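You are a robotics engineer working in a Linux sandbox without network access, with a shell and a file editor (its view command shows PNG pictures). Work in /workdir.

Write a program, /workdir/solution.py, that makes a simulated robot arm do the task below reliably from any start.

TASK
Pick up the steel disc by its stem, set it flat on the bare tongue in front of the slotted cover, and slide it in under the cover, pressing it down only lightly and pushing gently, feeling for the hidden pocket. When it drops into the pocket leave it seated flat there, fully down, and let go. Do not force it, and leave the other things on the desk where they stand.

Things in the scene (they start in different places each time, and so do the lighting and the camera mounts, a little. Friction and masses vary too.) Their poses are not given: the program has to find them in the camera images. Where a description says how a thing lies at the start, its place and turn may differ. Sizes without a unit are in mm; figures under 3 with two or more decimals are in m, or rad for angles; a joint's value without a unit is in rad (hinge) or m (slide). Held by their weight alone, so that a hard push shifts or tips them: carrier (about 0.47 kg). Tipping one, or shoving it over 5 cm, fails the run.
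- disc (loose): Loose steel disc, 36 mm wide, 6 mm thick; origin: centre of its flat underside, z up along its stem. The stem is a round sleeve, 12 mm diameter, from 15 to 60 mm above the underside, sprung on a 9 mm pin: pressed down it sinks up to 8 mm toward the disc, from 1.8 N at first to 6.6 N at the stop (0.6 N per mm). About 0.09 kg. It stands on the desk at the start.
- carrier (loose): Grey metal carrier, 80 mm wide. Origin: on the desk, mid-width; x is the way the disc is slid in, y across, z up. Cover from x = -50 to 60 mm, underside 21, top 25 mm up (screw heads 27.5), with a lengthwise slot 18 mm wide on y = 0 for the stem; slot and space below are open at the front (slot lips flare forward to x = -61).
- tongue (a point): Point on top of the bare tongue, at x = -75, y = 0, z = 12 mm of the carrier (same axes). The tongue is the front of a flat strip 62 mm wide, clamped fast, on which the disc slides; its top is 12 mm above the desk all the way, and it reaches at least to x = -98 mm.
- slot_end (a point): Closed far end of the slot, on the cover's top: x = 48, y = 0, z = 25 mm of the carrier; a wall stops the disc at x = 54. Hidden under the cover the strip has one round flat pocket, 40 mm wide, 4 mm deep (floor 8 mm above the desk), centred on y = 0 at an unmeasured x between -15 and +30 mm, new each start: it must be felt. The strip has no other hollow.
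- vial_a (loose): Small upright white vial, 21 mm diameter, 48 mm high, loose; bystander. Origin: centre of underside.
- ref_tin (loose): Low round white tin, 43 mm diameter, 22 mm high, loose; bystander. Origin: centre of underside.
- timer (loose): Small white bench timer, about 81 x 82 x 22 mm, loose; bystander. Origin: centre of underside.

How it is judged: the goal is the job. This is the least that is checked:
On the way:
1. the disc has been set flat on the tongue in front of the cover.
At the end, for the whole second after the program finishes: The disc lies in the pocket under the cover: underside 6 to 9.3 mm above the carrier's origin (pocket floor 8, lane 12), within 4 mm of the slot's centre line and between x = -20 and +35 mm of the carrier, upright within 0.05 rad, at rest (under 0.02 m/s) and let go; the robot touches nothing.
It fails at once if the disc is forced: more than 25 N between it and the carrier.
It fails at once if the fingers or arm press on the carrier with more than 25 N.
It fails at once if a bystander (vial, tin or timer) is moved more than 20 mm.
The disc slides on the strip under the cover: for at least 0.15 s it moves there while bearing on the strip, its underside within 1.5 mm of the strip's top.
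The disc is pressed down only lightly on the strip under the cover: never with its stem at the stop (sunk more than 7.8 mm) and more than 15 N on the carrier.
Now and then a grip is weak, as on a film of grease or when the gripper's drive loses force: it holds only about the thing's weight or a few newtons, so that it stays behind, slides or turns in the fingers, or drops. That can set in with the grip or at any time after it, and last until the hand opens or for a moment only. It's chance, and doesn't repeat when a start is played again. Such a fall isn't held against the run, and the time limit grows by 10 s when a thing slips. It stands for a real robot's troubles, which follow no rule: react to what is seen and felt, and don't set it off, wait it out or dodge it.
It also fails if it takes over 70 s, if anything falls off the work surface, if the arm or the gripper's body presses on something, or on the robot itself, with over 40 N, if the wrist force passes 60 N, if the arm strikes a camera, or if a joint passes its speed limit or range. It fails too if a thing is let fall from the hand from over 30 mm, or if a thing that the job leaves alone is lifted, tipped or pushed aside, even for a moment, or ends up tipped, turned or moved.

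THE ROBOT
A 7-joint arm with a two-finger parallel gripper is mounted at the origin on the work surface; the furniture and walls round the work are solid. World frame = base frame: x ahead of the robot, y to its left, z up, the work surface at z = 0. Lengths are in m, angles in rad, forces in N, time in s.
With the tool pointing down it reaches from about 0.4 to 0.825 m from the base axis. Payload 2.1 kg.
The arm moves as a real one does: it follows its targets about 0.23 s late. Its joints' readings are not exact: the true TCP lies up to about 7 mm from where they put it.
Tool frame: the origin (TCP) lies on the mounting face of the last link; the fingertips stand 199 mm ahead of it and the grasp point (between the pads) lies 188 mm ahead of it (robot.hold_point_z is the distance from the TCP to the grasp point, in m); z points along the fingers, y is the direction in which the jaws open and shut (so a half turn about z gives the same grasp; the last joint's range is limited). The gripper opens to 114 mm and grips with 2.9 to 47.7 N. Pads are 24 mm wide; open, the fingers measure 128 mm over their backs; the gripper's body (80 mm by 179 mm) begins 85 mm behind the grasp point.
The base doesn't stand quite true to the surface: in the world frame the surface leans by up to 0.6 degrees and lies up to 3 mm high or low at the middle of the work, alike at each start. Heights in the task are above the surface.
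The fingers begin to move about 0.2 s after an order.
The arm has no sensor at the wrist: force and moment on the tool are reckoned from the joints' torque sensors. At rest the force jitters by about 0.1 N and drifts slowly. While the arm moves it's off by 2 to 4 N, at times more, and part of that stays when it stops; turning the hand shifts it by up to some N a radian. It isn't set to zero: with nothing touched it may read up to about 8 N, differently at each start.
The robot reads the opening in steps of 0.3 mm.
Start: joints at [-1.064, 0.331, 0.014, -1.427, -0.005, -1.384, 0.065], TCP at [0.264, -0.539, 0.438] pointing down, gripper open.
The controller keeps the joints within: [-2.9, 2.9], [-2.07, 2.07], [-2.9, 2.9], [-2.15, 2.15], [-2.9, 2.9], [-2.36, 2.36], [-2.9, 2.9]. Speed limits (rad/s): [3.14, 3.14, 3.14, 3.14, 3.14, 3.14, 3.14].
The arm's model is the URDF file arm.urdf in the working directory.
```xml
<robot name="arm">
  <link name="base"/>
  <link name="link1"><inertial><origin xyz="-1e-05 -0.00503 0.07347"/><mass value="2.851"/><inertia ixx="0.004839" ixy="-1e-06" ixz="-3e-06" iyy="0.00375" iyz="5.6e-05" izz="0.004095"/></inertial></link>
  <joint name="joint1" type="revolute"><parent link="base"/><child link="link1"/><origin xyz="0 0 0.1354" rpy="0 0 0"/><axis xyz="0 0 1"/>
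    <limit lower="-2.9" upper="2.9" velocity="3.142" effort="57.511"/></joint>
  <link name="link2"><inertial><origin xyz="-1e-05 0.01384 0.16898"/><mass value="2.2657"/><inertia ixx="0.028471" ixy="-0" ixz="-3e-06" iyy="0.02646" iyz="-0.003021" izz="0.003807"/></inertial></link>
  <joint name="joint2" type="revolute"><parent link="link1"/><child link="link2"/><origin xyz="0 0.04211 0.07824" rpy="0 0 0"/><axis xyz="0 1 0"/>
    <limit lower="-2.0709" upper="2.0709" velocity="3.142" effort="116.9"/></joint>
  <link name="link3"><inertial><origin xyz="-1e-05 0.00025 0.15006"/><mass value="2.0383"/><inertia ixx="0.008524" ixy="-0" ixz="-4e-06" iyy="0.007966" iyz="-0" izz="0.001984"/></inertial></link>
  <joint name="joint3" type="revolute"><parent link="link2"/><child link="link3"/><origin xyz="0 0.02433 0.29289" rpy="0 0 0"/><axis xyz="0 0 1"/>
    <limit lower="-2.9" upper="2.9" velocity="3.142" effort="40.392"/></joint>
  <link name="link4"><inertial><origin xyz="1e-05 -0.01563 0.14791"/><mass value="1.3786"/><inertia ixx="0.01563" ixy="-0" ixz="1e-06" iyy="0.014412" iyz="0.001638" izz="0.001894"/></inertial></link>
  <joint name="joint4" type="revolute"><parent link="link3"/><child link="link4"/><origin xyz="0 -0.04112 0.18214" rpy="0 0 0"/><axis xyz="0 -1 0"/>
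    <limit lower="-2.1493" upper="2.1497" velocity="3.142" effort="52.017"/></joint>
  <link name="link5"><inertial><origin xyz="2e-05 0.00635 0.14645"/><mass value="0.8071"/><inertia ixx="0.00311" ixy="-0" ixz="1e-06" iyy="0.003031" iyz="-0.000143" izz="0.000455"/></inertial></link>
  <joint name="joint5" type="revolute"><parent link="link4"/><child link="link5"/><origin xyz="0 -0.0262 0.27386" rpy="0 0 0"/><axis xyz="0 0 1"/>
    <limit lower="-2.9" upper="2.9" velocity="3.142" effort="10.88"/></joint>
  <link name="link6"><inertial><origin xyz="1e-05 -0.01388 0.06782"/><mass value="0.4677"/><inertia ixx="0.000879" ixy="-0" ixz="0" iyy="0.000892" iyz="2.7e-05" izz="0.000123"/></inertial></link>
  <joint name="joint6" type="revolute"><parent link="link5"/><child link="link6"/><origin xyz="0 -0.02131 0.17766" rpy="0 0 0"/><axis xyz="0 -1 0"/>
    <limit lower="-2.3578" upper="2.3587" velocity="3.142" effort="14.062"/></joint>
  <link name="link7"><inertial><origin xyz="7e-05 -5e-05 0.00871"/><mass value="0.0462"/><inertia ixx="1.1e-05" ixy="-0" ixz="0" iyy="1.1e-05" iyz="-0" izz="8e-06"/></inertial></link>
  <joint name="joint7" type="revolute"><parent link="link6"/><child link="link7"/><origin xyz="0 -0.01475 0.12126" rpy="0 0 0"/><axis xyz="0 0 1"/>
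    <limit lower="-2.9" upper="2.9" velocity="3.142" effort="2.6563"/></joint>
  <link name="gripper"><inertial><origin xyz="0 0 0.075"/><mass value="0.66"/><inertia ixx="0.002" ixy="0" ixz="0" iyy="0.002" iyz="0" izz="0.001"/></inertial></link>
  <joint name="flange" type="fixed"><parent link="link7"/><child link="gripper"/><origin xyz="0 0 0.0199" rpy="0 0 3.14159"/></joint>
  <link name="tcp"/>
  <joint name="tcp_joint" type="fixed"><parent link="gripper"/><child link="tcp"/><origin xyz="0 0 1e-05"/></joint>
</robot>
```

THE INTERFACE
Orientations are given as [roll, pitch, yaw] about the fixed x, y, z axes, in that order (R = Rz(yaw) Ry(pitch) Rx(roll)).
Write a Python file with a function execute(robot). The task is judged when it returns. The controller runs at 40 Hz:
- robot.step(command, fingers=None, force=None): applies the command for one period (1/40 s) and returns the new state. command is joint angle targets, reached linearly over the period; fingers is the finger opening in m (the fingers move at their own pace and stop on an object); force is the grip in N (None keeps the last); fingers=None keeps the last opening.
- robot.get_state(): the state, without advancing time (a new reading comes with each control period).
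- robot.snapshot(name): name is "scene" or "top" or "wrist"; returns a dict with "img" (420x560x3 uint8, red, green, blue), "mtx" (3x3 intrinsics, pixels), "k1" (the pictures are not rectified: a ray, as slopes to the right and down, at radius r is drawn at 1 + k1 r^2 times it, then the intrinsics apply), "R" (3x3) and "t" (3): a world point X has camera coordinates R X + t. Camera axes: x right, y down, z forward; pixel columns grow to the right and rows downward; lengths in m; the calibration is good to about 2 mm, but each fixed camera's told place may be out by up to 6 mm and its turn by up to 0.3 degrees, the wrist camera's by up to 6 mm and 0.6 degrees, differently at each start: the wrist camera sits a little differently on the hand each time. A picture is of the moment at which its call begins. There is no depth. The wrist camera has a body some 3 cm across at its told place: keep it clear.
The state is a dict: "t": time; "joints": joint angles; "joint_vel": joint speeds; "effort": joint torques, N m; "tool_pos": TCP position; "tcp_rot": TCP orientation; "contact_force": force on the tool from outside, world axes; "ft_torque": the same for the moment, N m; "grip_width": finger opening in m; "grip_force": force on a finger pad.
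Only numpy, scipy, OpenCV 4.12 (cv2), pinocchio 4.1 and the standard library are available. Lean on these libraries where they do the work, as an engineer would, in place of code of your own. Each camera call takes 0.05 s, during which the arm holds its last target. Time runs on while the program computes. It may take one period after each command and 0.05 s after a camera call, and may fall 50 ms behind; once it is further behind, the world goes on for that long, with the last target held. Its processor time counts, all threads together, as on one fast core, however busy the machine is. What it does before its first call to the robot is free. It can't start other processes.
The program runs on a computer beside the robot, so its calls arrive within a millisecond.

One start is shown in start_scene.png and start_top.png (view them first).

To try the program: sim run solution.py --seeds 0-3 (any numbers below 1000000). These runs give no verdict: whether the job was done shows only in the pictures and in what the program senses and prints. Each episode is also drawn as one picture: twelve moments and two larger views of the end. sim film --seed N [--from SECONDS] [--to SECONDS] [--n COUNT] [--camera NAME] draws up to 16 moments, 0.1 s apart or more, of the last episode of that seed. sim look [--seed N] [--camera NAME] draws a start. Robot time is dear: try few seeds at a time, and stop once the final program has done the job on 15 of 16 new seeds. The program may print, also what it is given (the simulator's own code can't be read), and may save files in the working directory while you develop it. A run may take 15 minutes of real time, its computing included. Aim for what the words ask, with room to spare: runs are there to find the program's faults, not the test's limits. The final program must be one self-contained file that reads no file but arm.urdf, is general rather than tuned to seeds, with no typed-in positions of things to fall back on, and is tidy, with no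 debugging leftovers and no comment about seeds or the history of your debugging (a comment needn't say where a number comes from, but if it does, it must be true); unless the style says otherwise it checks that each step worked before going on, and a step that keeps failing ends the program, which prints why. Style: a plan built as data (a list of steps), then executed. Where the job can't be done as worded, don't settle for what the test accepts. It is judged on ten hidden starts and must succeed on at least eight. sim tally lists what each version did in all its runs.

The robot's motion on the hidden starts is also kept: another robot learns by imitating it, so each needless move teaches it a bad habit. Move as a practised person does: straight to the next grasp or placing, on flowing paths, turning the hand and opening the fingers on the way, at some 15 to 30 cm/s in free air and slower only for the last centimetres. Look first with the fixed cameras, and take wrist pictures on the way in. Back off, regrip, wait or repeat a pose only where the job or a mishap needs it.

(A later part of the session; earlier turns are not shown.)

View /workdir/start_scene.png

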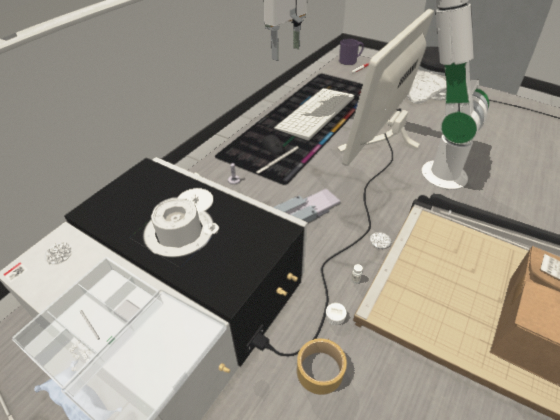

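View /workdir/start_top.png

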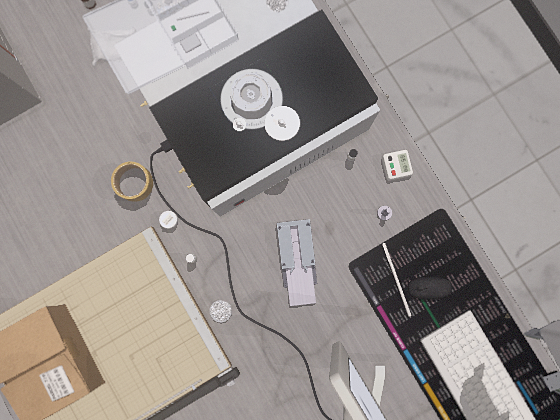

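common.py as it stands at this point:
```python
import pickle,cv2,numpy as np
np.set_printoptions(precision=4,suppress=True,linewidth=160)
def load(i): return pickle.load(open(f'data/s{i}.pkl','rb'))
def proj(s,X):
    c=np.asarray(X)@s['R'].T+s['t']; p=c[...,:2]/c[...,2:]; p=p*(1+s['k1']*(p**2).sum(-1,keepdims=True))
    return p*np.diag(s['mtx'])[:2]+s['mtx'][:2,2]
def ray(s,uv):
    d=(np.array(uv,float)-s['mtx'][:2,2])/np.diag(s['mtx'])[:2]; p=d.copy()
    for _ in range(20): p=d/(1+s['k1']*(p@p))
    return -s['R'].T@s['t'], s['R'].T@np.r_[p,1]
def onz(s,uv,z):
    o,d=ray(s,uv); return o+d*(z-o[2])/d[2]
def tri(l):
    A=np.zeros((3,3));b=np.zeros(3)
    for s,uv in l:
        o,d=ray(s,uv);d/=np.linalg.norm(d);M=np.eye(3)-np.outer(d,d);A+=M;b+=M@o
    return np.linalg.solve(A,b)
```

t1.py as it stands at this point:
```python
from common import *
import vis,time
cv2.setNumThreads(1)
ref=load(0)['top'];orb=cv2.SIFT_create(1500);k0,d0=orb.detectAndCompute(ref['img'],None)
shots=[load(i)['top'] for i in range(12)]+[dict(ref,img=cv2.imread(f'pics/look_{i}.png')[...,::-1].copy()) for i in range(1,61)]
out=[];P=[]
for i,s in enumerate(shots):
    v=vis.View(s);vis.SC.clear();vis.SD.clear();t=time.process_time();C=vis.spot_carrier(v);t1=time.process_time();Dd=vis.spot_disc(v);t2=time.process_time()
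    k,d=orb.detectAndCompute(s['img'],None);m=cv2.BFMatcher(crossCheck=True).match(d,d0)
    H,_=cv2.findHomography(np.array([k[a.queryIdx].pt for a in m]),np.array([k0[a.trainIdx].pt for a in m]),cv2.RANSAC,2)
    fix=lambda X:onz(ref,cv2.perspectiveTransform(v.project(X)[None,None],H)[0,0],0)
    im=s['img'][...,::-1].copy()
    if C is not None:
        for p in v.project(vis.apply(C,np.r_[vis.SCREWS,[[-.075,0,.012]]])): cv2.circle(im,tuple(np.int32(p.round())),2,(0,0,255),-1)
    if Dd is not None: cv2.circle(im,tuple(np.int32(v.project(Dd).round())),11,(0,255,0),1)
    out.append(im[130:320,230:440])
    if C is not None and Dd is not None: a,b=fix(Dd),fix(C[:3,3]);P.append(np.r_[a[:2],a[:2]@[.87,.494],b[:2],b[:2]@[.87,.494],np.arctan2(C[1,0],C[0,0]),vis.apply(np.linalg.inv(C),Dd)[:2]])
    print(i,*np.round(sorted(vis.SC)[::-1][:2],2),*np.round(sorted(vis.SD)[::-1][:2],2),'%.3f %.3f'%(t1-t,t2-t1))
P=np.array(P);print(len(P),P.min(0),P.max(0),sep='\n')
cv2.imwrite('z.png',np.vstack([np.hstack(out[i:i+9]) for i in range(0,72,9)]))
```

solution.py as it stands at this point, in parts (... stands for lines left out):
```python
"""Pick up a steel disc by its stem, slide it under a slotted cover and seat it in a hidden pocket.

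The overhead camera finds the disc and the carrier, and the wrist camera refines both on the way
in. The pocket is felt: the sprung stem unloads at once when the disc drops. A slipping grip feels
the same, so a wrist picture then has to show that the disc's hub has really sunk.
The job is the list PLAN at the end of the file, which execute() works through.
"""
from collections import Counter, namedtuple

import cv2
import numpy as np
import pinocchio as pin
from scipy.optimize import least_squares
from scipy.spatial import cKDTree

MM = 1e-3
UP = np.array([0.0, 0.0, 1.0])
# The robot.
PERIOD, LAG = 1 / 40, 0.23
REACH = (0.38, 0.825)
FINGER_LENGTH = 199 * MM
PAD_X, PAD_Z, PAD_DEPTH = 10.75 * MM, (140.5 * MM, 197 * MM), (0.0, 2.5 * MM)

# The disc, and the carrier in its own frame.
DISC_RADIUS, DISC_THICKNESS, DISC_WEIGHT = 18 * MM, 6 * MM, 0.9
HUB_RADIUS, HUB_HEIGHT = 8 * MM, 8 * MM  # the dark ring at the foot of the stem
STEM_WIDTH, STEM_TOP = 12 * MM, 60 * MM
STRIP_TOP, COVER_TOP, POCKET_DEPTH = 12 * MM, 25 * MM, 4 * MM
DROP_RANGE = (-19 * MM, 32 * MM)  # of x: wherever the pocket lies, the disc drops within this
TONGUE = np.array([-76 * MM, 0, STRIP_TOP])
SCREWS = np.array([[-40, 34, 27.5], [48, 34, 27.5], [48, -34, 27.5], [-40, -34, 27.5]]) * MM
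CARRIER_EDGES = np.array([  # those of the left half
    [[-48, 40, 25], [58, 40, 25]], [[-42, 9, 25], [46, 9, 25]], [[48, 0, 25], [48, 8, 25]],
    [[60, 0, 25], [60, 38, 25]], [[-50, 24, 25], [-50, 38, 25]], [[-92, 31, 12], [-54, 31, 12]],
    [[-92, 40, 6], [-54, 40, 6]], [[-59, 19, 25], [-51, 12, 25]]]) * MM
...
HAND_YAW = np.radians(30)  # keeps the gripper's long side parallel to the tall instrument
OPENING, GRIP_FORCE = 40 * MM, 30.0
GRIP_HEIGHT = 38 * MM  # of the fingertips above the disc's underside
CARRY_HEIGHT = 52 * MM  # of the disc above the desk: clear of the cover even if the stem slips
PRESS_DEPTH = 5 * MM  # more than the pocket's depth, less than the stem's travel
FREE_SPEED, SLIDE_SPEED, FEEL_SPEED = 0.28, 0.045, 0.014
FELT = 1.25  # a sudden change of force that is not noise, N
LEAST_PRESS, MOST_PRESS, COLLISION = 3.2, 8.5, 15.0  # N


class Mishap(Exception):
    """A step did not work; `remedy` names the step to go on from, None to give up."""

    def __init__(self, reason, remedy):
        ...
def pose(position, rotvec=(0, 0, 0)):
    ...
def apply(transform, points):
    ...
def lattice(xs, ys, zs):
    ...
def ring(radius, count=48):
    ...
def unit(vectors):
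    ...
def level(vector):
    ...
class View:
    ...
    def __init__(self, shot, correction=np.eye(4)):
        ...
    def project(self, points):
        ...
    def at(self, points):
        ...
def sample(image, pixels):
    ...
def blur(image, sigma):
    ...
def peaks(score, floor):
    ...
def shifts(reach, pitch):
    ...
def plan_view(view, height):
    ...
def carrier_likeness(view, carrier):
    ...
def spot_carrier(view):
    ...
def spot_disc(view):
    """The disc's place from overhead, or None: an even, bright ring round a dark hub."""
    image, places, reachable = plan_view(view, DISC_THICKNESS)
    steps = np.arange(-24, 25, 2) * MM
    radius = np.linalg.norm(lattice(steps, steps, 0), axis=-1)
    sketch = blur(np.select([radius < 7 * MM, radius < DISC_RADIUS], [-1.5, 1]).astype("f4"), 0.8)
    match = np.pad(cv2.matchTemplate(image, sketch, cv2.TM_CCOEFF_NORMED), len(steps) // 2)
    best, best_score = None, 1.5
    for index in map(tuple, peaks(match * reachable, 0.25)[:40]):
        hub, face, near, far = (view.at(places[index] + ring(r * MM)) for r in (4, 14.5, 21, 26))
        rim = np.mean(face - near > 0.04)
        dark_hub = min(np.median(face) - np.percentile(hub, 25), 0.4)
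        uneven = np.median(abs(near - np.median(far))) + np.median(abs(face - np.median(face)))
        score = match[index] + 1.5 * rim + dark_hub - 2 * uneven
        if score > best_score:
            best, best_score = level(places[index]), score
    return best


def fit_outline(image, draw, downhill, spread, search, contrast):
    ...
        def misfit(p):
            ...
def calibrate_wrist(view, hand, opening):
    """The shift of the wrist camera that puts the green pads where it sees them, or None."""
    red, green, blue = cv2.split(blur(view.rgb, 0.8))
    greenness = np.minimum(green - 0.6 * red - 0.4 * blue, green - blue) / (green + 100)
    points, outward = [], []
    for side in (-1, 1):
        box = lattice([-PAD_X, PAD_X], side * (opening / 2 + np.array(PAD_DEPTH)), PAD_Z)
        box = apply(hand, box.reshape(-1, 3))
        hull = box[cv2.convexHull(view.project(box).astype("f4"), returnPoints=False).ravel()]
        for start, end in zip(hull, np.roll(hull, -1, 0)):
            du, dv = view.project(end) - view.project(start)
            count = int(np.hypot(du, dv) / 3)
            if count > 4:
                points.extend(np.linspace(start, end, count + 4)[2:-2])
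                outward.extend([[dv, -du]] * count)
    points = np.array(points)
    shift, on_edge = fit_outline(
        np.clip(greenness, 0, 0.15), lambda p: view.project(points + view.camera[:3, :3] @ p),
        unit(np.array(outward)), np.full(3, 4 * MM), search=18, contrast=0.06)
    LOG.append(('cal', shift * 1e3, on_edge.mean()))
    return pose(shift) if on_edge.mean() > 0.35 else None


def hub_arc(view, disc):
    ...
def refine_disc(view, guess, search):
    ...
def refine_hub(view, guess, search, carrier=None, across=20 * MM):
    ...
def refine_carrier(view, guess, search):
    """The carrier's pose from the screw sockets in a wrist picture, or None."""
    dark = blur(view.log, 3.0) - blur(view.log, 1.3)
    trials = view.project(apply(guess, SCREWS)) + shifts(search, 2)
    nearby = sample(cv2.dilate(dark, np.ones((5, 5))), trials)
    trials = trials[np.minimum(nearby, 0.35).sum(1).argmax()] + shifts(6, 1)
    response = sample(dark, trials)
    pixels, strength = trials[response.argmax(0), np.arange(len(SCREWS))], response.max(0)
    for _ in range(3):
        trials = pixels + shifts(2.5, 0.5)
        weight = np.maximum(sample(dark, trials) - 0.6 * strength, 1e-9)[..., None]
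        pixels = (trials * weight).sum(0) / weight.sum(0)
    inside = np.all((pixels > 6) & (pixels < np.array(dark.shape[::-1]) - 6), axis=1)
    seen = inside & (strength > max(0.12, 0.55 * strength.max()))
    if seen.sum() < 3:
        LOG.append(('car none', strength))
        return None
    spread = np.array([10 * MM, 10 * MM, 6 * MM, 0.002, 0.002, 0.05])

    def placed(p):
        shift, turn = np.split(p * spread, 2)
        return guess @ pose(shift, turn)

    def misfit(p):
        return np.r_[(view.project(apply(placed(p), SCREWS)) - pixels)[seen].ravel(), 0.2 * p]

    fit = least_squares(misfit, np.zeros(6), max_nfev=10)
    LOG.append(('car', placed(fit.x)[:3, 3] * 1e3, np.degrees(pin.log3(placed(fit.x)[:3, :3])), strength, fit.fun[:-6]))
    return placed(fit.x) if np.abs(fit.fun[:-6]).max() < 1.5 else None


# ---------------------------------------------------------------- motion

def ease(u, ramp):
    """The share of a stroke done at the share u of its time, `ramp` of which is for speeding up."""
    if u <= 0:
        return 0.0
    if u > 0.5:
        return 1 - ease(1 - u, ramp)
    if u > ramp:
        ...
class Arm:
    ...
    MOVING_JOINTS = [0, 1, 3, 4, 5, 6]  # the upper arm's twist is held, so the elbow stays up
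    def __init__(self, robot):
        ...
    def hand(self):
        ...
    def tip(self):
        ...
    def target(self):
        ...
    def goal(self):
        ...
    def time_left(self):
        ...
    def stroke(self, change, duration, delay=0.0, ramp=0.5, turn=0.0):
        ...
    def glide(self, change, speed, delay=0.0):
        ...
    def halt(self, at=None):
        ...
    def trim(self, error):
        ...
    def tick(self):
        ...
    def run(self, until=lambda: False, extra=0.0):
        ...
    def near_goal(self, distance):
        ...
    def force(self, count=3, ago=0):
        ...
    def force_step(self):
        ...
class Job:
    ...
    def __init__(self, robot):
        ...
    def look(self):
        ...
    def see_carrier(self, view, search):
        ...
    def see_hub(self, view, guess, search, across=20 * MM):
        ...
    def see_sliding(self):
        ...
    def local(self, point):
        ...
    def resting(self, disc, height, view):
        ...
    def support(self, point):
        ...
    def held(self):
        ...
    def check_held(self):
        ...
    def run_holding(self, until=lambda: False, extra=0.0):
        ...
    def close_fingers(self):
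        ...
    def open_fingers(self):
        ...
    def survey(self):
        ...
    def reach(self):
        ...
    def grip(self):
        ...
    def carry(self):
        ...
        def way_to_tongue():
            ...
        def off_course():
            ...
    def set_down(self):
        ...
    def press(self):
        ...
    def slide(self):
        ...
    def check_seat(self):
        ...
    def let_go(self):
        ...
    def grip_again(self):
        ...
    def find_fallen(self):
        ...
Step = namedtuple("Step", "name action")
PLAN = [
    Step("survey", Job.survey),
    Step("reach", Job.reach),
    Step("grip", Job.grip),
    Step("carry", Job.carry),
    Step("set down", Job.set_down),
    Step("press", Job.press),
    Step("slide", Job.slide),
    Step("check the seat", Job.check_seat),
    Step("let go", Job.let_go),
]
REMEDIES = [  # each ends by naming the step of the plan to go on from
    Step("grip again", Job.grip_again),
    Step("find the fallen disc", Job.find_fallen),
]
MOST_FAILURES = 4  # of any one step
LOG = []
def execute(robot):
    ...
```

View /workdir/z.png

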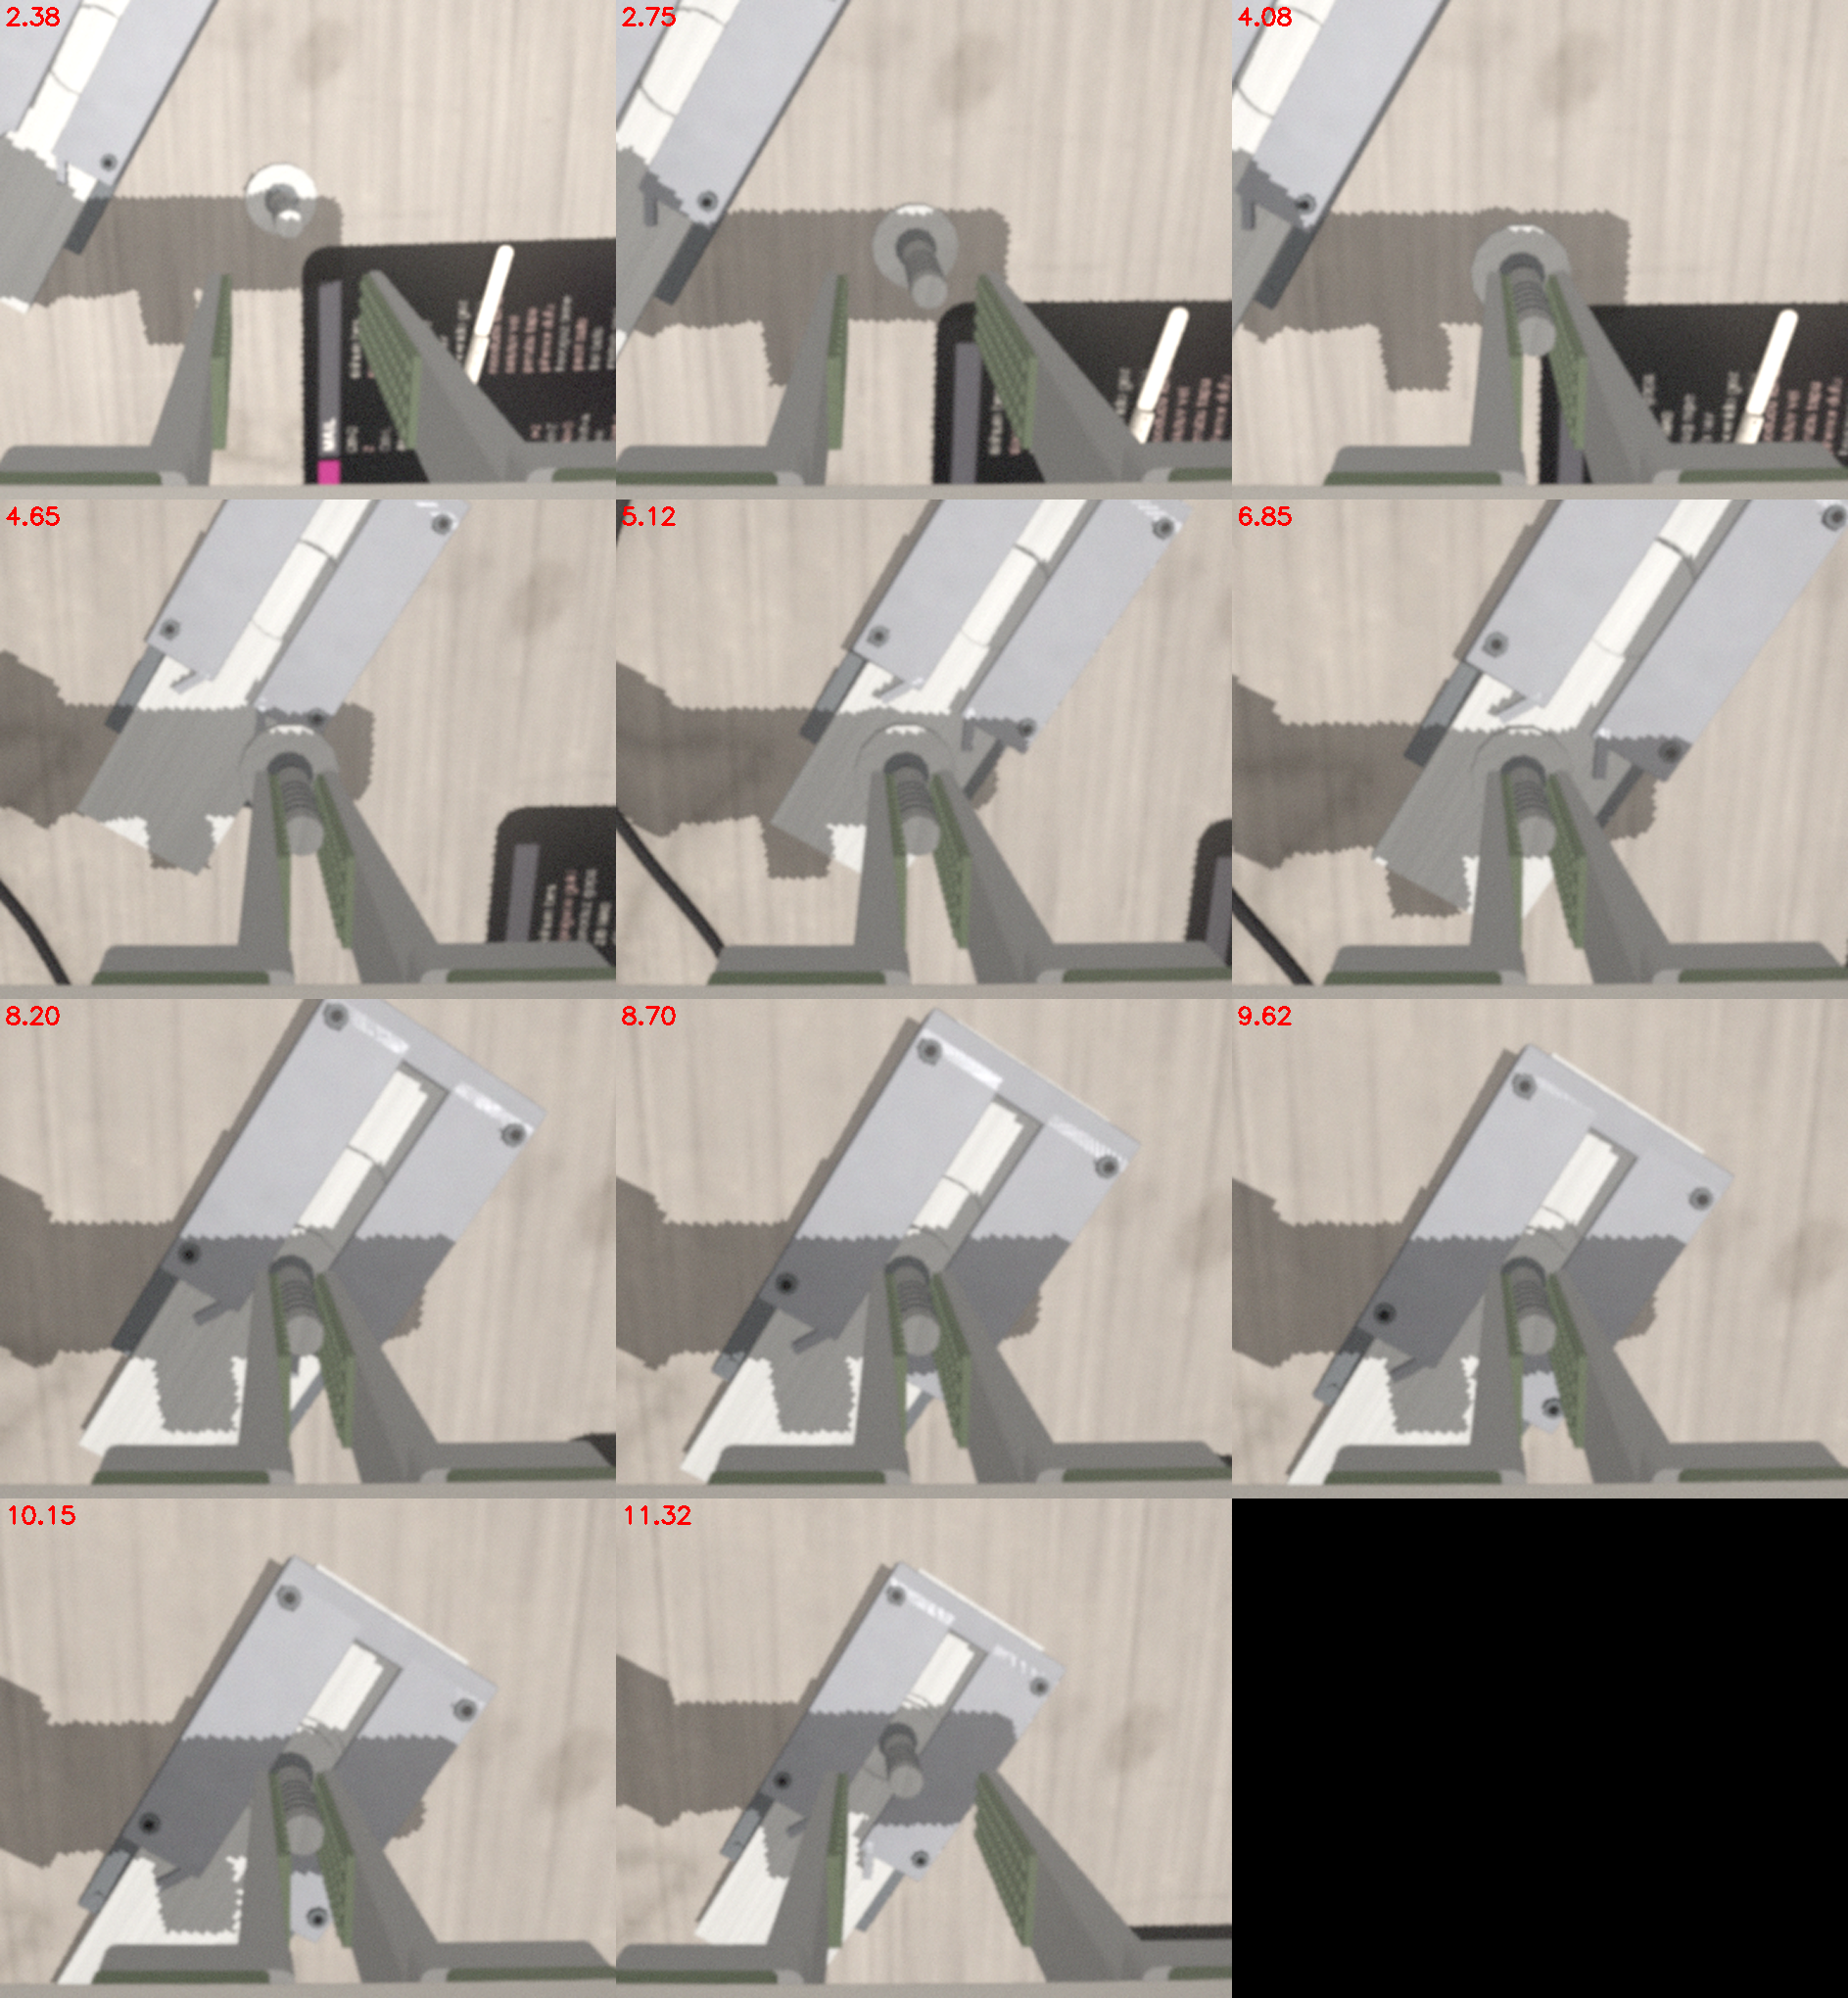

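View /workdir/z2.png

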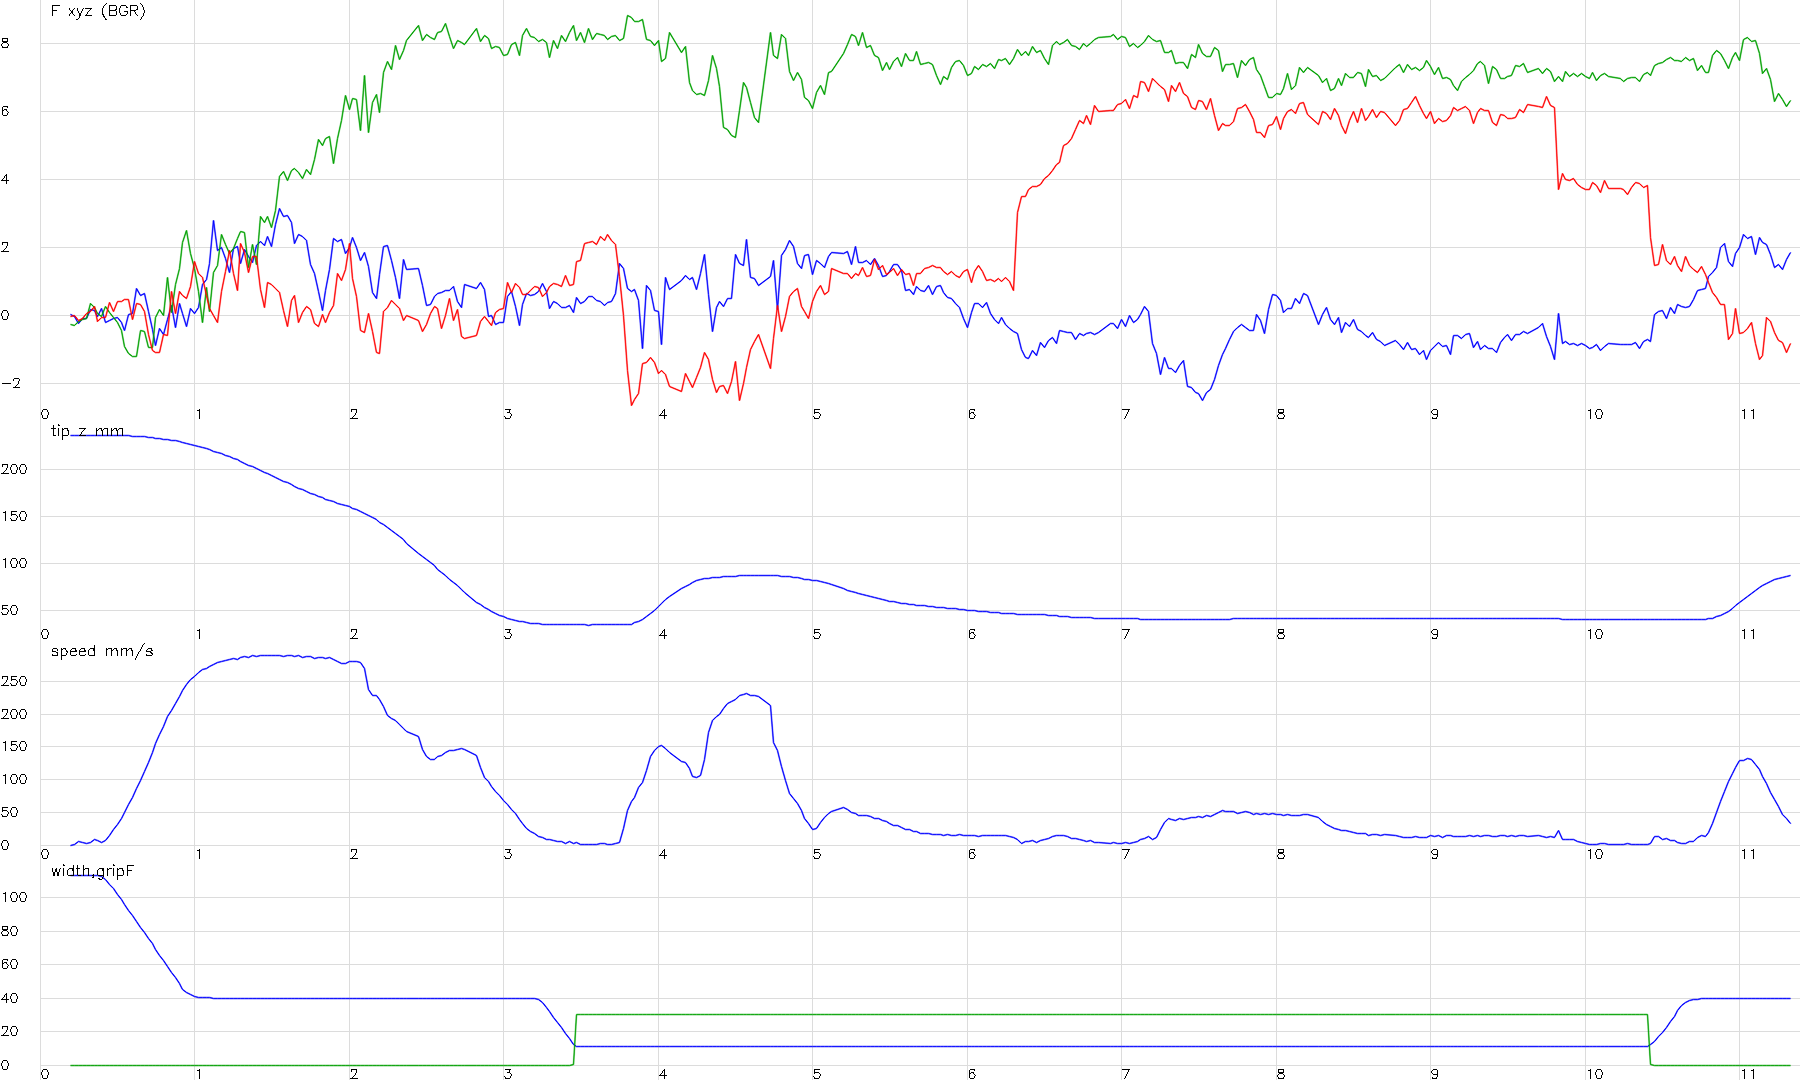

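```bash
cd /workdir; mkdir -p tops; mv pics/look_*.png tops/; for s in $(seq 100 147); do sim look --seed $s --camera wrist | tail -1; done | tail -1; ls pics | head -5
cat > t4.py <<'E'
from common import *
import solution as S
from solution import *
import sys
for r in map(int,sys.argv[1:]):
    log,pics,LOG=pickle.load(open(f'data/r{r}.pkl','rb'))
    corr=pose([l for l in LOG if l[1]=='cal'][0][2]*1e-3);d=[l for l in LOG if l[1]=='disc'][1];touch=[l for l in LOG if l[1]=='touch'][0][2]
    for k in (2,3):
      v=View(pics[k][2],corr);g=(d[2]+d[3])*1e-3;sight=g-v.camera[:3,3];g=g+sight*(12-touch[2])*1e-3/sight[2]
      rim=ring(1,72);out=unit(v.project(g+UP*.006+rim*.018)-v.project(g+UP*.006))
      p,e=fit_outline(blur(v.log,.7),lambda p:v.project(g+UP*.006+rim*(.018+p[2])+[p[0],p[1],0]),out,np.array([.01,.01,.01]),6,.15)
      g=g+[p[0],p[1],0];h,inw=hub_arc(v,g);sp=unit(level(h-g))
      q,e2=fit_outline(blur(v.log,.7),lambda p:v.project(g+UP*(.008+p[1])+sp*(.008+p[0])),inw,np.array([.01,.02]),3,.4)
      print(r,k,'rim r',18+p[2]*1e3,e.mean(),'hub r,z',8+q*1e3,e2.mean())
E
python3 t4.py 0 1 2
```

```text
picture: /workdir/pics/look_108.png
film_13_0.png
film_14_0.png
film_16_1.png
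film_16_2.png
look_100.png
0 2 rim r 17.702503895269825 0.875 hub r,z [7.8536 5.0193] 1.0
0 3 rim r 17.7652309834645 0.8055555555555556 hub r,z [8.0266 7.1784] 1.0
1 2 rim r 17.435174438428955 0.875 hub r,z [7.9896 3.9437] 1.0
1 3 rim r 17.517201873518935 0.7638888888888888 hub r,z [7.9826 6.2078] 1.0
2 2 rim r 17.545997425214733 0.875 hub r,z [7.8373 6.807 ] 1.0
2 3 rim r 17.491505433338084 0.8611111111111112 hub r,z [7.9177 6.4856] 1.0
```

```bash
cd /workdir; python3 - <<'E'
s=open('solution.py').read()
s=s.replace("""DISC_RADIUS, DISC_THICKNESS, DISC_WEIGHT = 18 * MM, 6 * MM, 0.9
HUB_RADIUS, HUB_HEIGHT = 8 * MM, 8 * MM""","""DISC_THICKNESS, DISC_WEIGHT = 6 * MM, 0.9
FACE_RADIUS = 17.55 * MM  # of the bright top face as it shows in pictures
HUB_RADIUS, HUB_HEIGHT = 8 * MM, 6.5 * MM""").replace("DISC_RADIUS","FACE_RADIUS").replace("= 3.2, 8.5","= 2.7, 8.5")
i=s.index("    seen = inside &");j=s.index("\n\n# ---------------------------------------------------------------- motion")
s=s[:i]+'''    visible = np.flatnonzero(inside & (strength > 0.1))
    spread = np.array([10 * MM, 10 * MM, 4 * MM, 0.002, 0.002, 0.03])

    def placed(p):
        return guess @ pose(*np.split(p * spread, 2))

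    def misfit(p, used):
        return np.r_[(view.project(apply(placed(p), SCREWS)) - pixels)[list(used)].ravel(), 0.2 * p]

    for count in (4, 3):  # the fingers or the disc may hide one screw
        fits = [least_squares(misfit, np.zeros(6), args=(used,), max_nfev=6, ftol=1e-3)
                for used in combinations(visible, count)]
        best = min(fits, key=lambda fit: fit.cost, default=None)
        if best is not None and np.abs(best.fun).max() < 0.8:
            LOG.append(('car', placed(best.x)[:3, 3] * 1e3, np.degrees(pin.log3(placed(best.x)[:3, :3])), strength, count, np.abs(best.fun).max()))
            return placed(best.x)
    LOG.append(('car none', strength))
    return None
'''+s[j:]
s=s.replace("from collections import Counter, namedtuple\n","from collections import Counter, namedtuple\nfrom itertools import combinations\n")
open('solution.py','w').write(s)
E
cat > t5.py <<'E'
from common import *
import solution as S
from solution import *
d=load(0);st=d['state'];H=pin.SE3(pin.rpy.rpyToMatrix(np.array(st['tcp_rot'])),st['tool_pos']).homogeneous
shots=[load(i)['wrist'] for i in range(12)]+[dict(d['wrist'],img=cv2.imread(f'pics/look_{i}.png')[...,::-1].copy()) for i in range(61,109)]
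out=[];R=[]
for i,s in enumerate(shots):
    c=calibrate_wrist(View(s),H,st['grip_width']);l=S.LOG[-1];R.append(np.r_[l[1],l[2]]);v=View(s,pose(l[1]*1e-3))
    im=s['img'][...,::-1].copy()
    for side in(-1,1):
        box=apply(H,lattice([-PAD_X, PAD_X], side * (st['grip_width'] / 2 + np.array(PAD_DEPTH)), PAD_Z).reshape(-1,3))
        for p in v.project(box): cv2.circle(im,tuple(np.int32(p.round())),1,(0,0,255),-1)
    im=np.hstack([im[220:380,140:235],im[220:380,405:530]]);cv2.putText(im,'%d %.2f'%(i,l[2]),(3,14),0,.5,(0,255,255));out.append(im)
R=np.array(R);print(R.mean(0),R.std(0),R.min(0),R.max(0),np.sort(R[:,3])[:10],sep='\n')
out+=[out[0]*0]*4
cv2.imwrite('z.png',np.vstack([np.hstack(out[i:i+8]) for i in range(0,64,8)]))
E
python3 t5.py
```

View /workdir/z.png

```text
[ 0.2532 -0.1995 -0.8322  0.6591]
[2.5221 2.8462 2.5315 0.1499]
[-7.0848 -5.9059 -5.2936  0.2597]
[5.4246 6.2694 4.3343 0.8247]
[0.2597 0.2922 0.2922 0.3442 0.4156 0.4351 0.4351 0.4416 0.461  0.4805]
```

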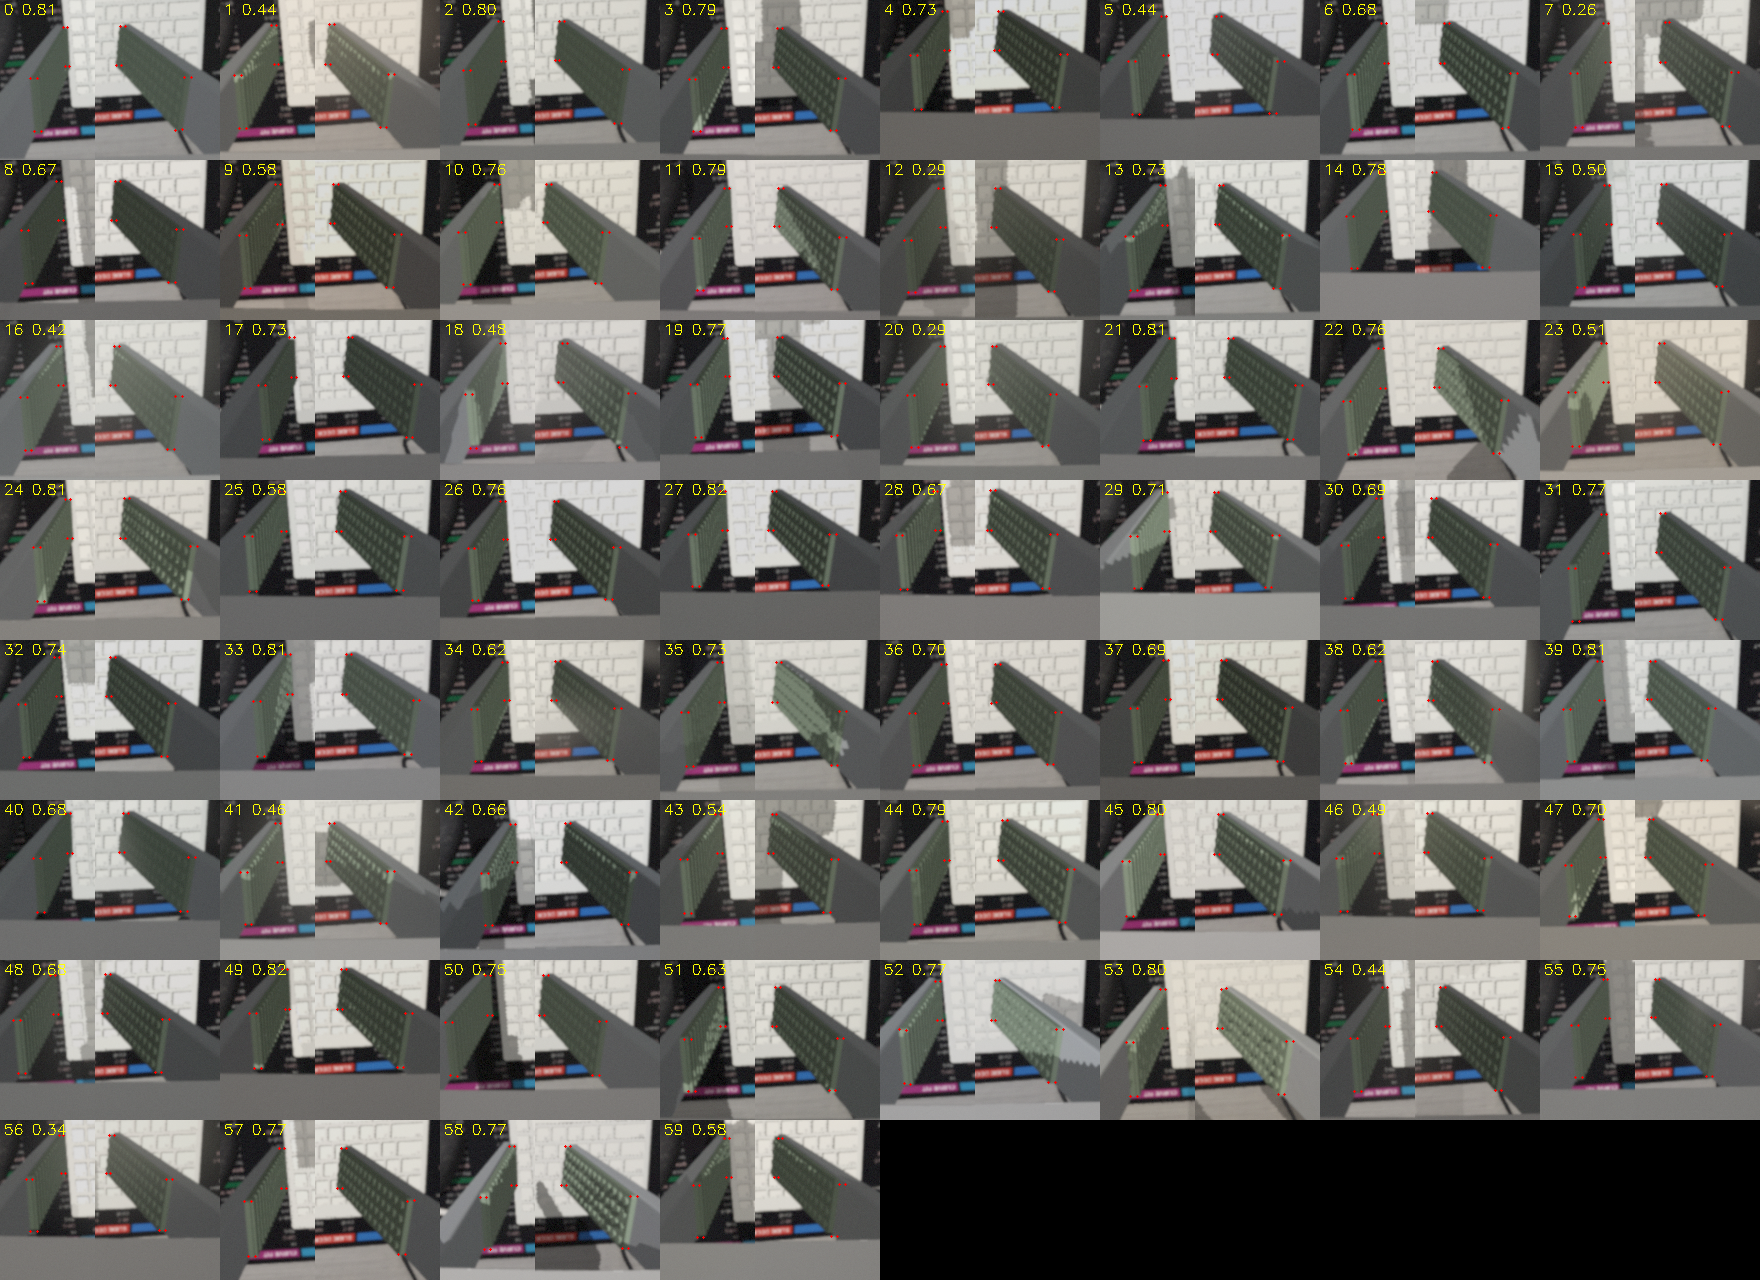

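```bash
cd /workdir; python3 - <<'E'
s=open('solution.py').read()
s=s.replace("    red, green, blue = cv2.split(blur(view.rgb, 0.8))","    tint = view.rgb[::8, ::8].mean((0, 1))\n    red, green, blue = cv2.split(blur(view.rgb * (tint.mean() / tint), 0.8))").replace("contrast=0.06","contrast=0.035").replace("on_edge.mean() > 0.35","on_edge.mean() > 0.3")
open('solution.py','w').write(s)
E
python3 t5.py; cat solution.py harness.py > dev.py; sim run dev.py --seeds 3-6 | grep -v "== "
```

```text
[ 0.2364 -0.2346 -0.6302  0.7646]
[2.5122 2.8578 2.5076 0.056 ]
[-7.0438 -5.9543 -5.5758  0.6104]
[5.506  6.4003 4.1393 0.8766]
[0.6104 0.6494 0.6494 0.6688 0.6688 0.6818 0.6818 0.6883 0.6883 0.6948]
seed 3: ran (12.32 s, 0.1 s of it while the program computed)
  peaks (forces smoothed over 0.04 s; joint_speed as a share of its limit): {'wrist_N': 5.09, 'joint_speed': 0.33}
  printed:
    The disc is seated at x = -11 mm of the carrier.
    run 3
    0.1 cal [-0.11 -0.15 -3.52] 0.81
    2.38 disc [ 596. -278.    0.] [ 0.05 10.15  5.41] 0.97 1.0
    2.67 disc [ 596.05 -267.85    5.41] [0.46 0.03 0.29] 0.82 1.0
    3.48 hold [  0.31   1.25 -38.44] -0.96
    4.1 hub [-0.19  0.62] 0.91 34
    5.47 car [519.11   5.     2.15] [ 0.04  0.01 -0.8 ] [0.29 0.18 0.24 0.35] 4 0.34
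    5.47 hub [-0.07  0.12] 0.91 33
    6.12 car [518.98   4.72   1.42] [ 0.09  0.04 -0.84] [0.27 0.22 0.31 0.3 ] 4 0.35
    6.12 hub [0.06 0.01] 0.91 33
    6.62 touch [-75.93  -0.21  15.47]
    7.05 press 4.62
    7.1 car [519.11   4.69   1.62] [ 0.18  0.09 -0.87] [0.25 0.19 0.32 0.31] 4 0.34
    7.1 hub [0.4  0.05] 0.85 33
    7.1 sliding [-76.35  -0.92  12.  ] 0.17
    8.5 car none [0.29 0.15 0.25 0.04]
    8.5 hub [-0.21  0.  ] 1.0 14
    8.5 sliding [-30.48  -0.46  12.  ] 0.0
    9.03 car none [0.32 0.16 0.26 0.06]
    9.03 hub [-0.28  0.04] 1.0 14
    9.03 sliding [-18.66  -0.22  12.  ] 0.0
    9.45 drop [-12.42  -0.04  11.73] -1.6
    9.82 car [519.02   5.23   2.09] [ 0.14  0.15 -0.71] [0.31 0.15 0.18 0.34] 3 0.31
    9.82 hub [1.1 0.1] 1.0 14
    9.82 sliding [-10.07   0.32  12.  ] -0.05
    9.82 seat 0.0 0.3
    11.03 car [518.22   4.65   0.28] [ 0.22  0.23 -1.37] [0.31 0.18 0.29 0.37] 4 0.6
    11.03 hub [-0.16  0.49] 1.0 14
    11.03 final [-10.76   0.01   8.  ]
seed 4: ran (17.24 s, 0.09 s of it while the program computed)
  peaks (forces smoothed over 0.04 s; joint_speed as a share of its limit): {'wrist_N': 5.29, 'joint_speed': 0.27}
  printed:
    At 'press': the grip does not bear the press. Next: grip again.
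    The disc is seated at x = 12 mm of the carrier.
    run 6
    0.1 cal [-0.19 -3.14  2.52] 0.8
    2.72 disc [ 656. -236.    0.] [8.8  3.15 0.69] 0.88 1.0
    3.07 disc [ 664.8  -232.85    0.69] [ 0.32 -0.29  0.18] 0.78 1.0
    3.84 hold [ -0.12   0.16 -38.46] -0.22
    4.47 hub [0.13 0.24] 0.88 34
    6.04 car [500.73   4.78   0.78] [  0.03   0.   -12.19] [0.31 0.26 0.3  0.07] 3 0.16
    6.04 hub [ 0.   -0.08] 0.91 33
    6.72 car [500.92   4.7    0.69] [  0.05   0.   -12.12] [0.28 0.3  0.3  0.26] 4 0.1
    6.72 hub [ 0.2  -0.15] 0.88 34
    7.49 touch [-75.85  -0.14  11.21]
    7.92 press 2.68
    8.87 car [500.91   4.71   1.21] [  0.09   0.09 -12.16] [0.24 0.27 0.3  0.24] 4 0.28
    8.87 hub [0.17 0.07] 1.0 34
    9.39 hold [  0.02   0.29 -37.96] -0.24
    10.19 press 4.72
    10.24 car [500.86   4.68   1.29] [  0.09   0.17 -12.1 ] [0.23 0.27 0.3  0.26] 4 0.4
    10.24 hub [0.25 0.23] 0.85 34
    10.24 sliding [-74.18   0.73  12.  ] 0.02
    11.62 car [500.9    4.75   1.56] [  0.16   0.2  -12.19] [0.25 0.24 0.29 0.09] 3 0.25
    11.62 hub [-0.22 -0.  ] 1.0 12
    11.62 sliding [-30.75  -0.75  12.  ] 0.05
    12.17 car [500.83   4.86   1.78] [  0.21   0.24 -12.25] [0.28 0.23 0.28 0.31] 4 0.19
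    12.17 hub [-0.08  0.02] 1.0 12
    12.17 sliding [-18.61  -0.14  12.  ] -0.07
    13.09 car [500.76   4.91   1.72] [  0.28   0.28 -12.24] [0.32 0.23 0.28 0.22] 3 0.21
    13.09 hub [-0.13  0.02] 1.0 12
    13.09 sliding [-6.31 -0.01 12.  ] -0.04
    14.02 car [500.84   4.84   1.66] [  0.35   0.32 -12.14] [0.31 0.24 0.24 0.13] 3 0.33
    14.02 hub [-0.16  0.02] 1.0 12
    14.02 sliding [ 5.66 -0.05 12.  ] 0.13
    14.37 drop [10.76 -0.15 11.81] -1.6
    14.74 car [500.77   4.73   1.4 ] [  0.39   0.36 -12.29] [0.3  0.24 0.26 0.11] 3 0.18
    14.74 hub [0.99 0.06] 1.0 12
    14.74 sliding [12.71  0.74 12.  ] -0.01
    14.74 seat 0.0 3.55
    15.94 car [500.56   4.85   1.16] [  0.39   0.41 -11.98] [0.28 0.29 0.29 0.32] 4 0.24
    15.94 hub [-0.65 -0.11] 1.0 12
    15.94 final [11.96 -0.88  8.  ]
seed 5: ran (15.03 s, 0.08 s of it while the program computed)
  peaks (forces smoothed over 0.04 s; joint_speed as a share of its limit): {'wrist_N': 5.31, 'joint_speed': 0.22}
  printed:
    The disc is seated at x = 16 mm of the carrier.
    run 4
    0.1 cal [ 1.15 -5.   -0.35] 0.82
    3.01 disc [ 668. -158.    0.] [2.74 3.43 1.99] 0.81 1.0
    3.36 disc [ 670.74 -154.57    1.99] [-0.14 -0.28 -1.12] 0.76 1.0
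    4.16 hold [ -0.01   0.29 -38.46] -0.26
    4.78 hub [0.08 0.03] 0.85 34
    5.88 car [521.78 -39.97   1.91] [ 0.05  0.02 -5.8 ] [0.25 0.2  0.26 0.2 ] 3 0.29
    5.88 hub [-0.04  0.04] 0.88 34
    6.48 car [521.53 -40.37   1.61] [ 0.08  0.05 -5.76] [0.2  0.28 0.32 0.36] 4 0.15
    6.48 hub [ 0.   -0.17] 0.85 34
    7.28 touch [-75.94  -0.05  10.73]
    7.73 press 3.65
    7.78 car [521.58 -40.48   1.48] [ 0.16  0.08 -5.75] [0.18 0.3  0.35 0.37] 4 0.21
    7.78 hub [ 0.09 -0.01] 0.82 34
    7.78 sliding [-75.75   0.27  12.  ] 0.08
    9.16 car [521.53 -39.87   1.09] [ 0.34  0.16 -5.9 ] [0.26 0.18 0.3  0.12] 3 0.55
    9.16 hub [-0.1  -0.01] 1.0 13
    9.16 sliding [-30.73  -0.88  12.  ] -0.04
    9.66 car [521.64 -39.51   2.48] [ 0.47  0.19 -6.02] [0.33 0.18 0.32 0.18] 4 0.58
    9.66 hub [-0.16 -0.01] 1.0 13
    9.66 sliding [-18.56  -0.53  12.  ] 0.1
    10.56 car [521.79 -39.55   1.84] [ 0.53  0.2  -5.88] [0.25 0.14 0.32 0.24] 4 0.28
    10.56 hub [-0.13 -0.01] 1.0 13
    10.56 sliding [-6.88 -0.01 12.  ] 0.17
    11.48 car [521.78 -39.33   1.9 ] [ 0.54  0.22 -5.89] [0.29 0.18 0.31 0.13] 3 0.14
    11.48 hub [-0.1   0.01] 1.0 13
    11.48 sliding [ 5.29 -0.25 12.  ] -0.02
    12.18 drop [15.4  -0.04 11.87] -1.86
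    12.56 car [521.64 -39.3    1.9 ] [ 0.49  0.16 -5.9 ] [0.32 0.19 0.36 0.  ] 3 0.2
    12.56 hub [0.95 0.16] 1.0 13
    12.56 sliding [17.38  0.68 12.  ] -0.19
    12.56 seat 0.0 1.99
    13.73 car [521.7  -39.15   1.38] [ 0.5   0.22 -5.7 ] [0.29 0.23 0.39 0.3 ] 4 0.59
    13.73 hub [-0.2   0.22] 1.0 13
    13.73 final [16.37 -0.41  8.  ]
seed 6: ran (14.92 s, 0.09 s of it while the program computed)
  peaks (forces smoothed over 0.04 s; joint_speed as a share of its limit): {'wrist_N': 5.35, 'joint_speed': 0.33}
  printed:
    The disc is seated at x = 24 mm of the carrier.
    run 5
    0.1 cal [ 1.53  0.81 -5.51] 0.81
    2.34 disc [ 604. -290.    0.] [-0.86  6.67  2.52] 0.93 1.0
    2.67 disc [ 603.14 -283.33    2.52] [ 0.43 -0.02  1.17] 0.88 1.0
    3.47 hold [ -0.16   0.16 -38.38] -0.24
    4.09 hub [0.41 0.44] 0.91 34
    5.34 car [521.27 -44.94   1.83] [ 0.04 -0.02 -1.47] [0.32 0.26 0.33 0.37] 4 0.25
    5.34 hub [-0.3   0.07] 0.88 34
    5.97 car [521.17 -45.04   1.72] [ 0.12 -0.01 -1.41] [0.29 0.27 0.37 0.39] 4 0.26
    5.97 hub [-0.   0.1] 0.88 34
    6.62 touch [-75.94  -0.22  12.94]
    7.04 press 3.63
    7.09 car [521.31 -45.19   1.51] [ 0.2   0.07 -1.48] [0.27 0.27 0.37 0.38] 4 0.29
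    7.09 hub [0.08 0.04] 0.85 34
    7.09 sliding [-76.32  -0.6   12.  ] 0.21
    8.49 car [521.38 -44.95   2.  ] [ 0.25  0.1  -1.47] [0.37 0.24 0.36 0.1 ] 3 0.13
    8.49 hub [0.03 0.14] 1.0 14
    8.49 sliding [-30.16   1.01  12.  ] 0.08
    9.02 car [521.26 -44.96   2.02] [ 0.32  0.16 -1.49] [0.43 0.23 0.4  0.08] 3 0.23
    9.02 hub [-0.24 -0.05] 1.0 14
    9.02 sliding [-17.95   0.9   12.  ] -0.07
    9.94 car [521.3  -44.88   2.04] [ 0.32  0.21 -1.51] [0.39 0.23 0.41 0.43] 4 0.18
    9.94 hub [-0.05 -0.01] 1.0 14
    9.94 sliding [-5.72 -0.79 12.  ] 0.08
    10.87 car [521.23 -44.85   2.06] [ 0.34  0.23 -1.53] [0.38 0.26 0.41 0.18] 3 0.08
    10.87 hub [-0.1   0.03] 1.0 14
    10.87 sliding [ 6.47  0.6  12.  ] -0.06
    11.79 car [521.23 -44.7    2.05] [ 0.37  0.25 -1.64] [0.44 0.29 0.43 0.02] 3 0.11
    11.79 hub [-0.12  0.02] 1.0 14
    11.79 sliding [18.61  0.21 12.  ] 0.01
    12.07 drop [22.8  -0.74 11.83] -1.65
    12.44 car [521.29 -44.77   1.9 ] [ 0.39  0.27 -1.5 ] [0.41 0.31 0.36 0.12] 3 0.08
    12.44 hub [1.13 0.14] 1.0 14
    12.44 sliding [24.73 -0.18 12.  ] 0.08
    12.44 seat 0.0 2.74
    13.62 car [520.84 -44.47   1.64] [ 0.43  0.29 -1.61] [0.41 0.33 0.41 0.4 ] 4 0.3
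    13.62 hub [-0.24  0.46] 1.0 14
    13.62 final [23.95 -1.02  8.  ]
seed 3 drawn, picture: /workdir/pics/film_20_3.png
seed 4 drawn, picture: /workdir/pics/film_20_4.png
seed 5 drawn, picture: /workdir/pics/film_20_5.png
seed 6 drawn, picture: /workdir/pics/film_20_6.png
4 run
```

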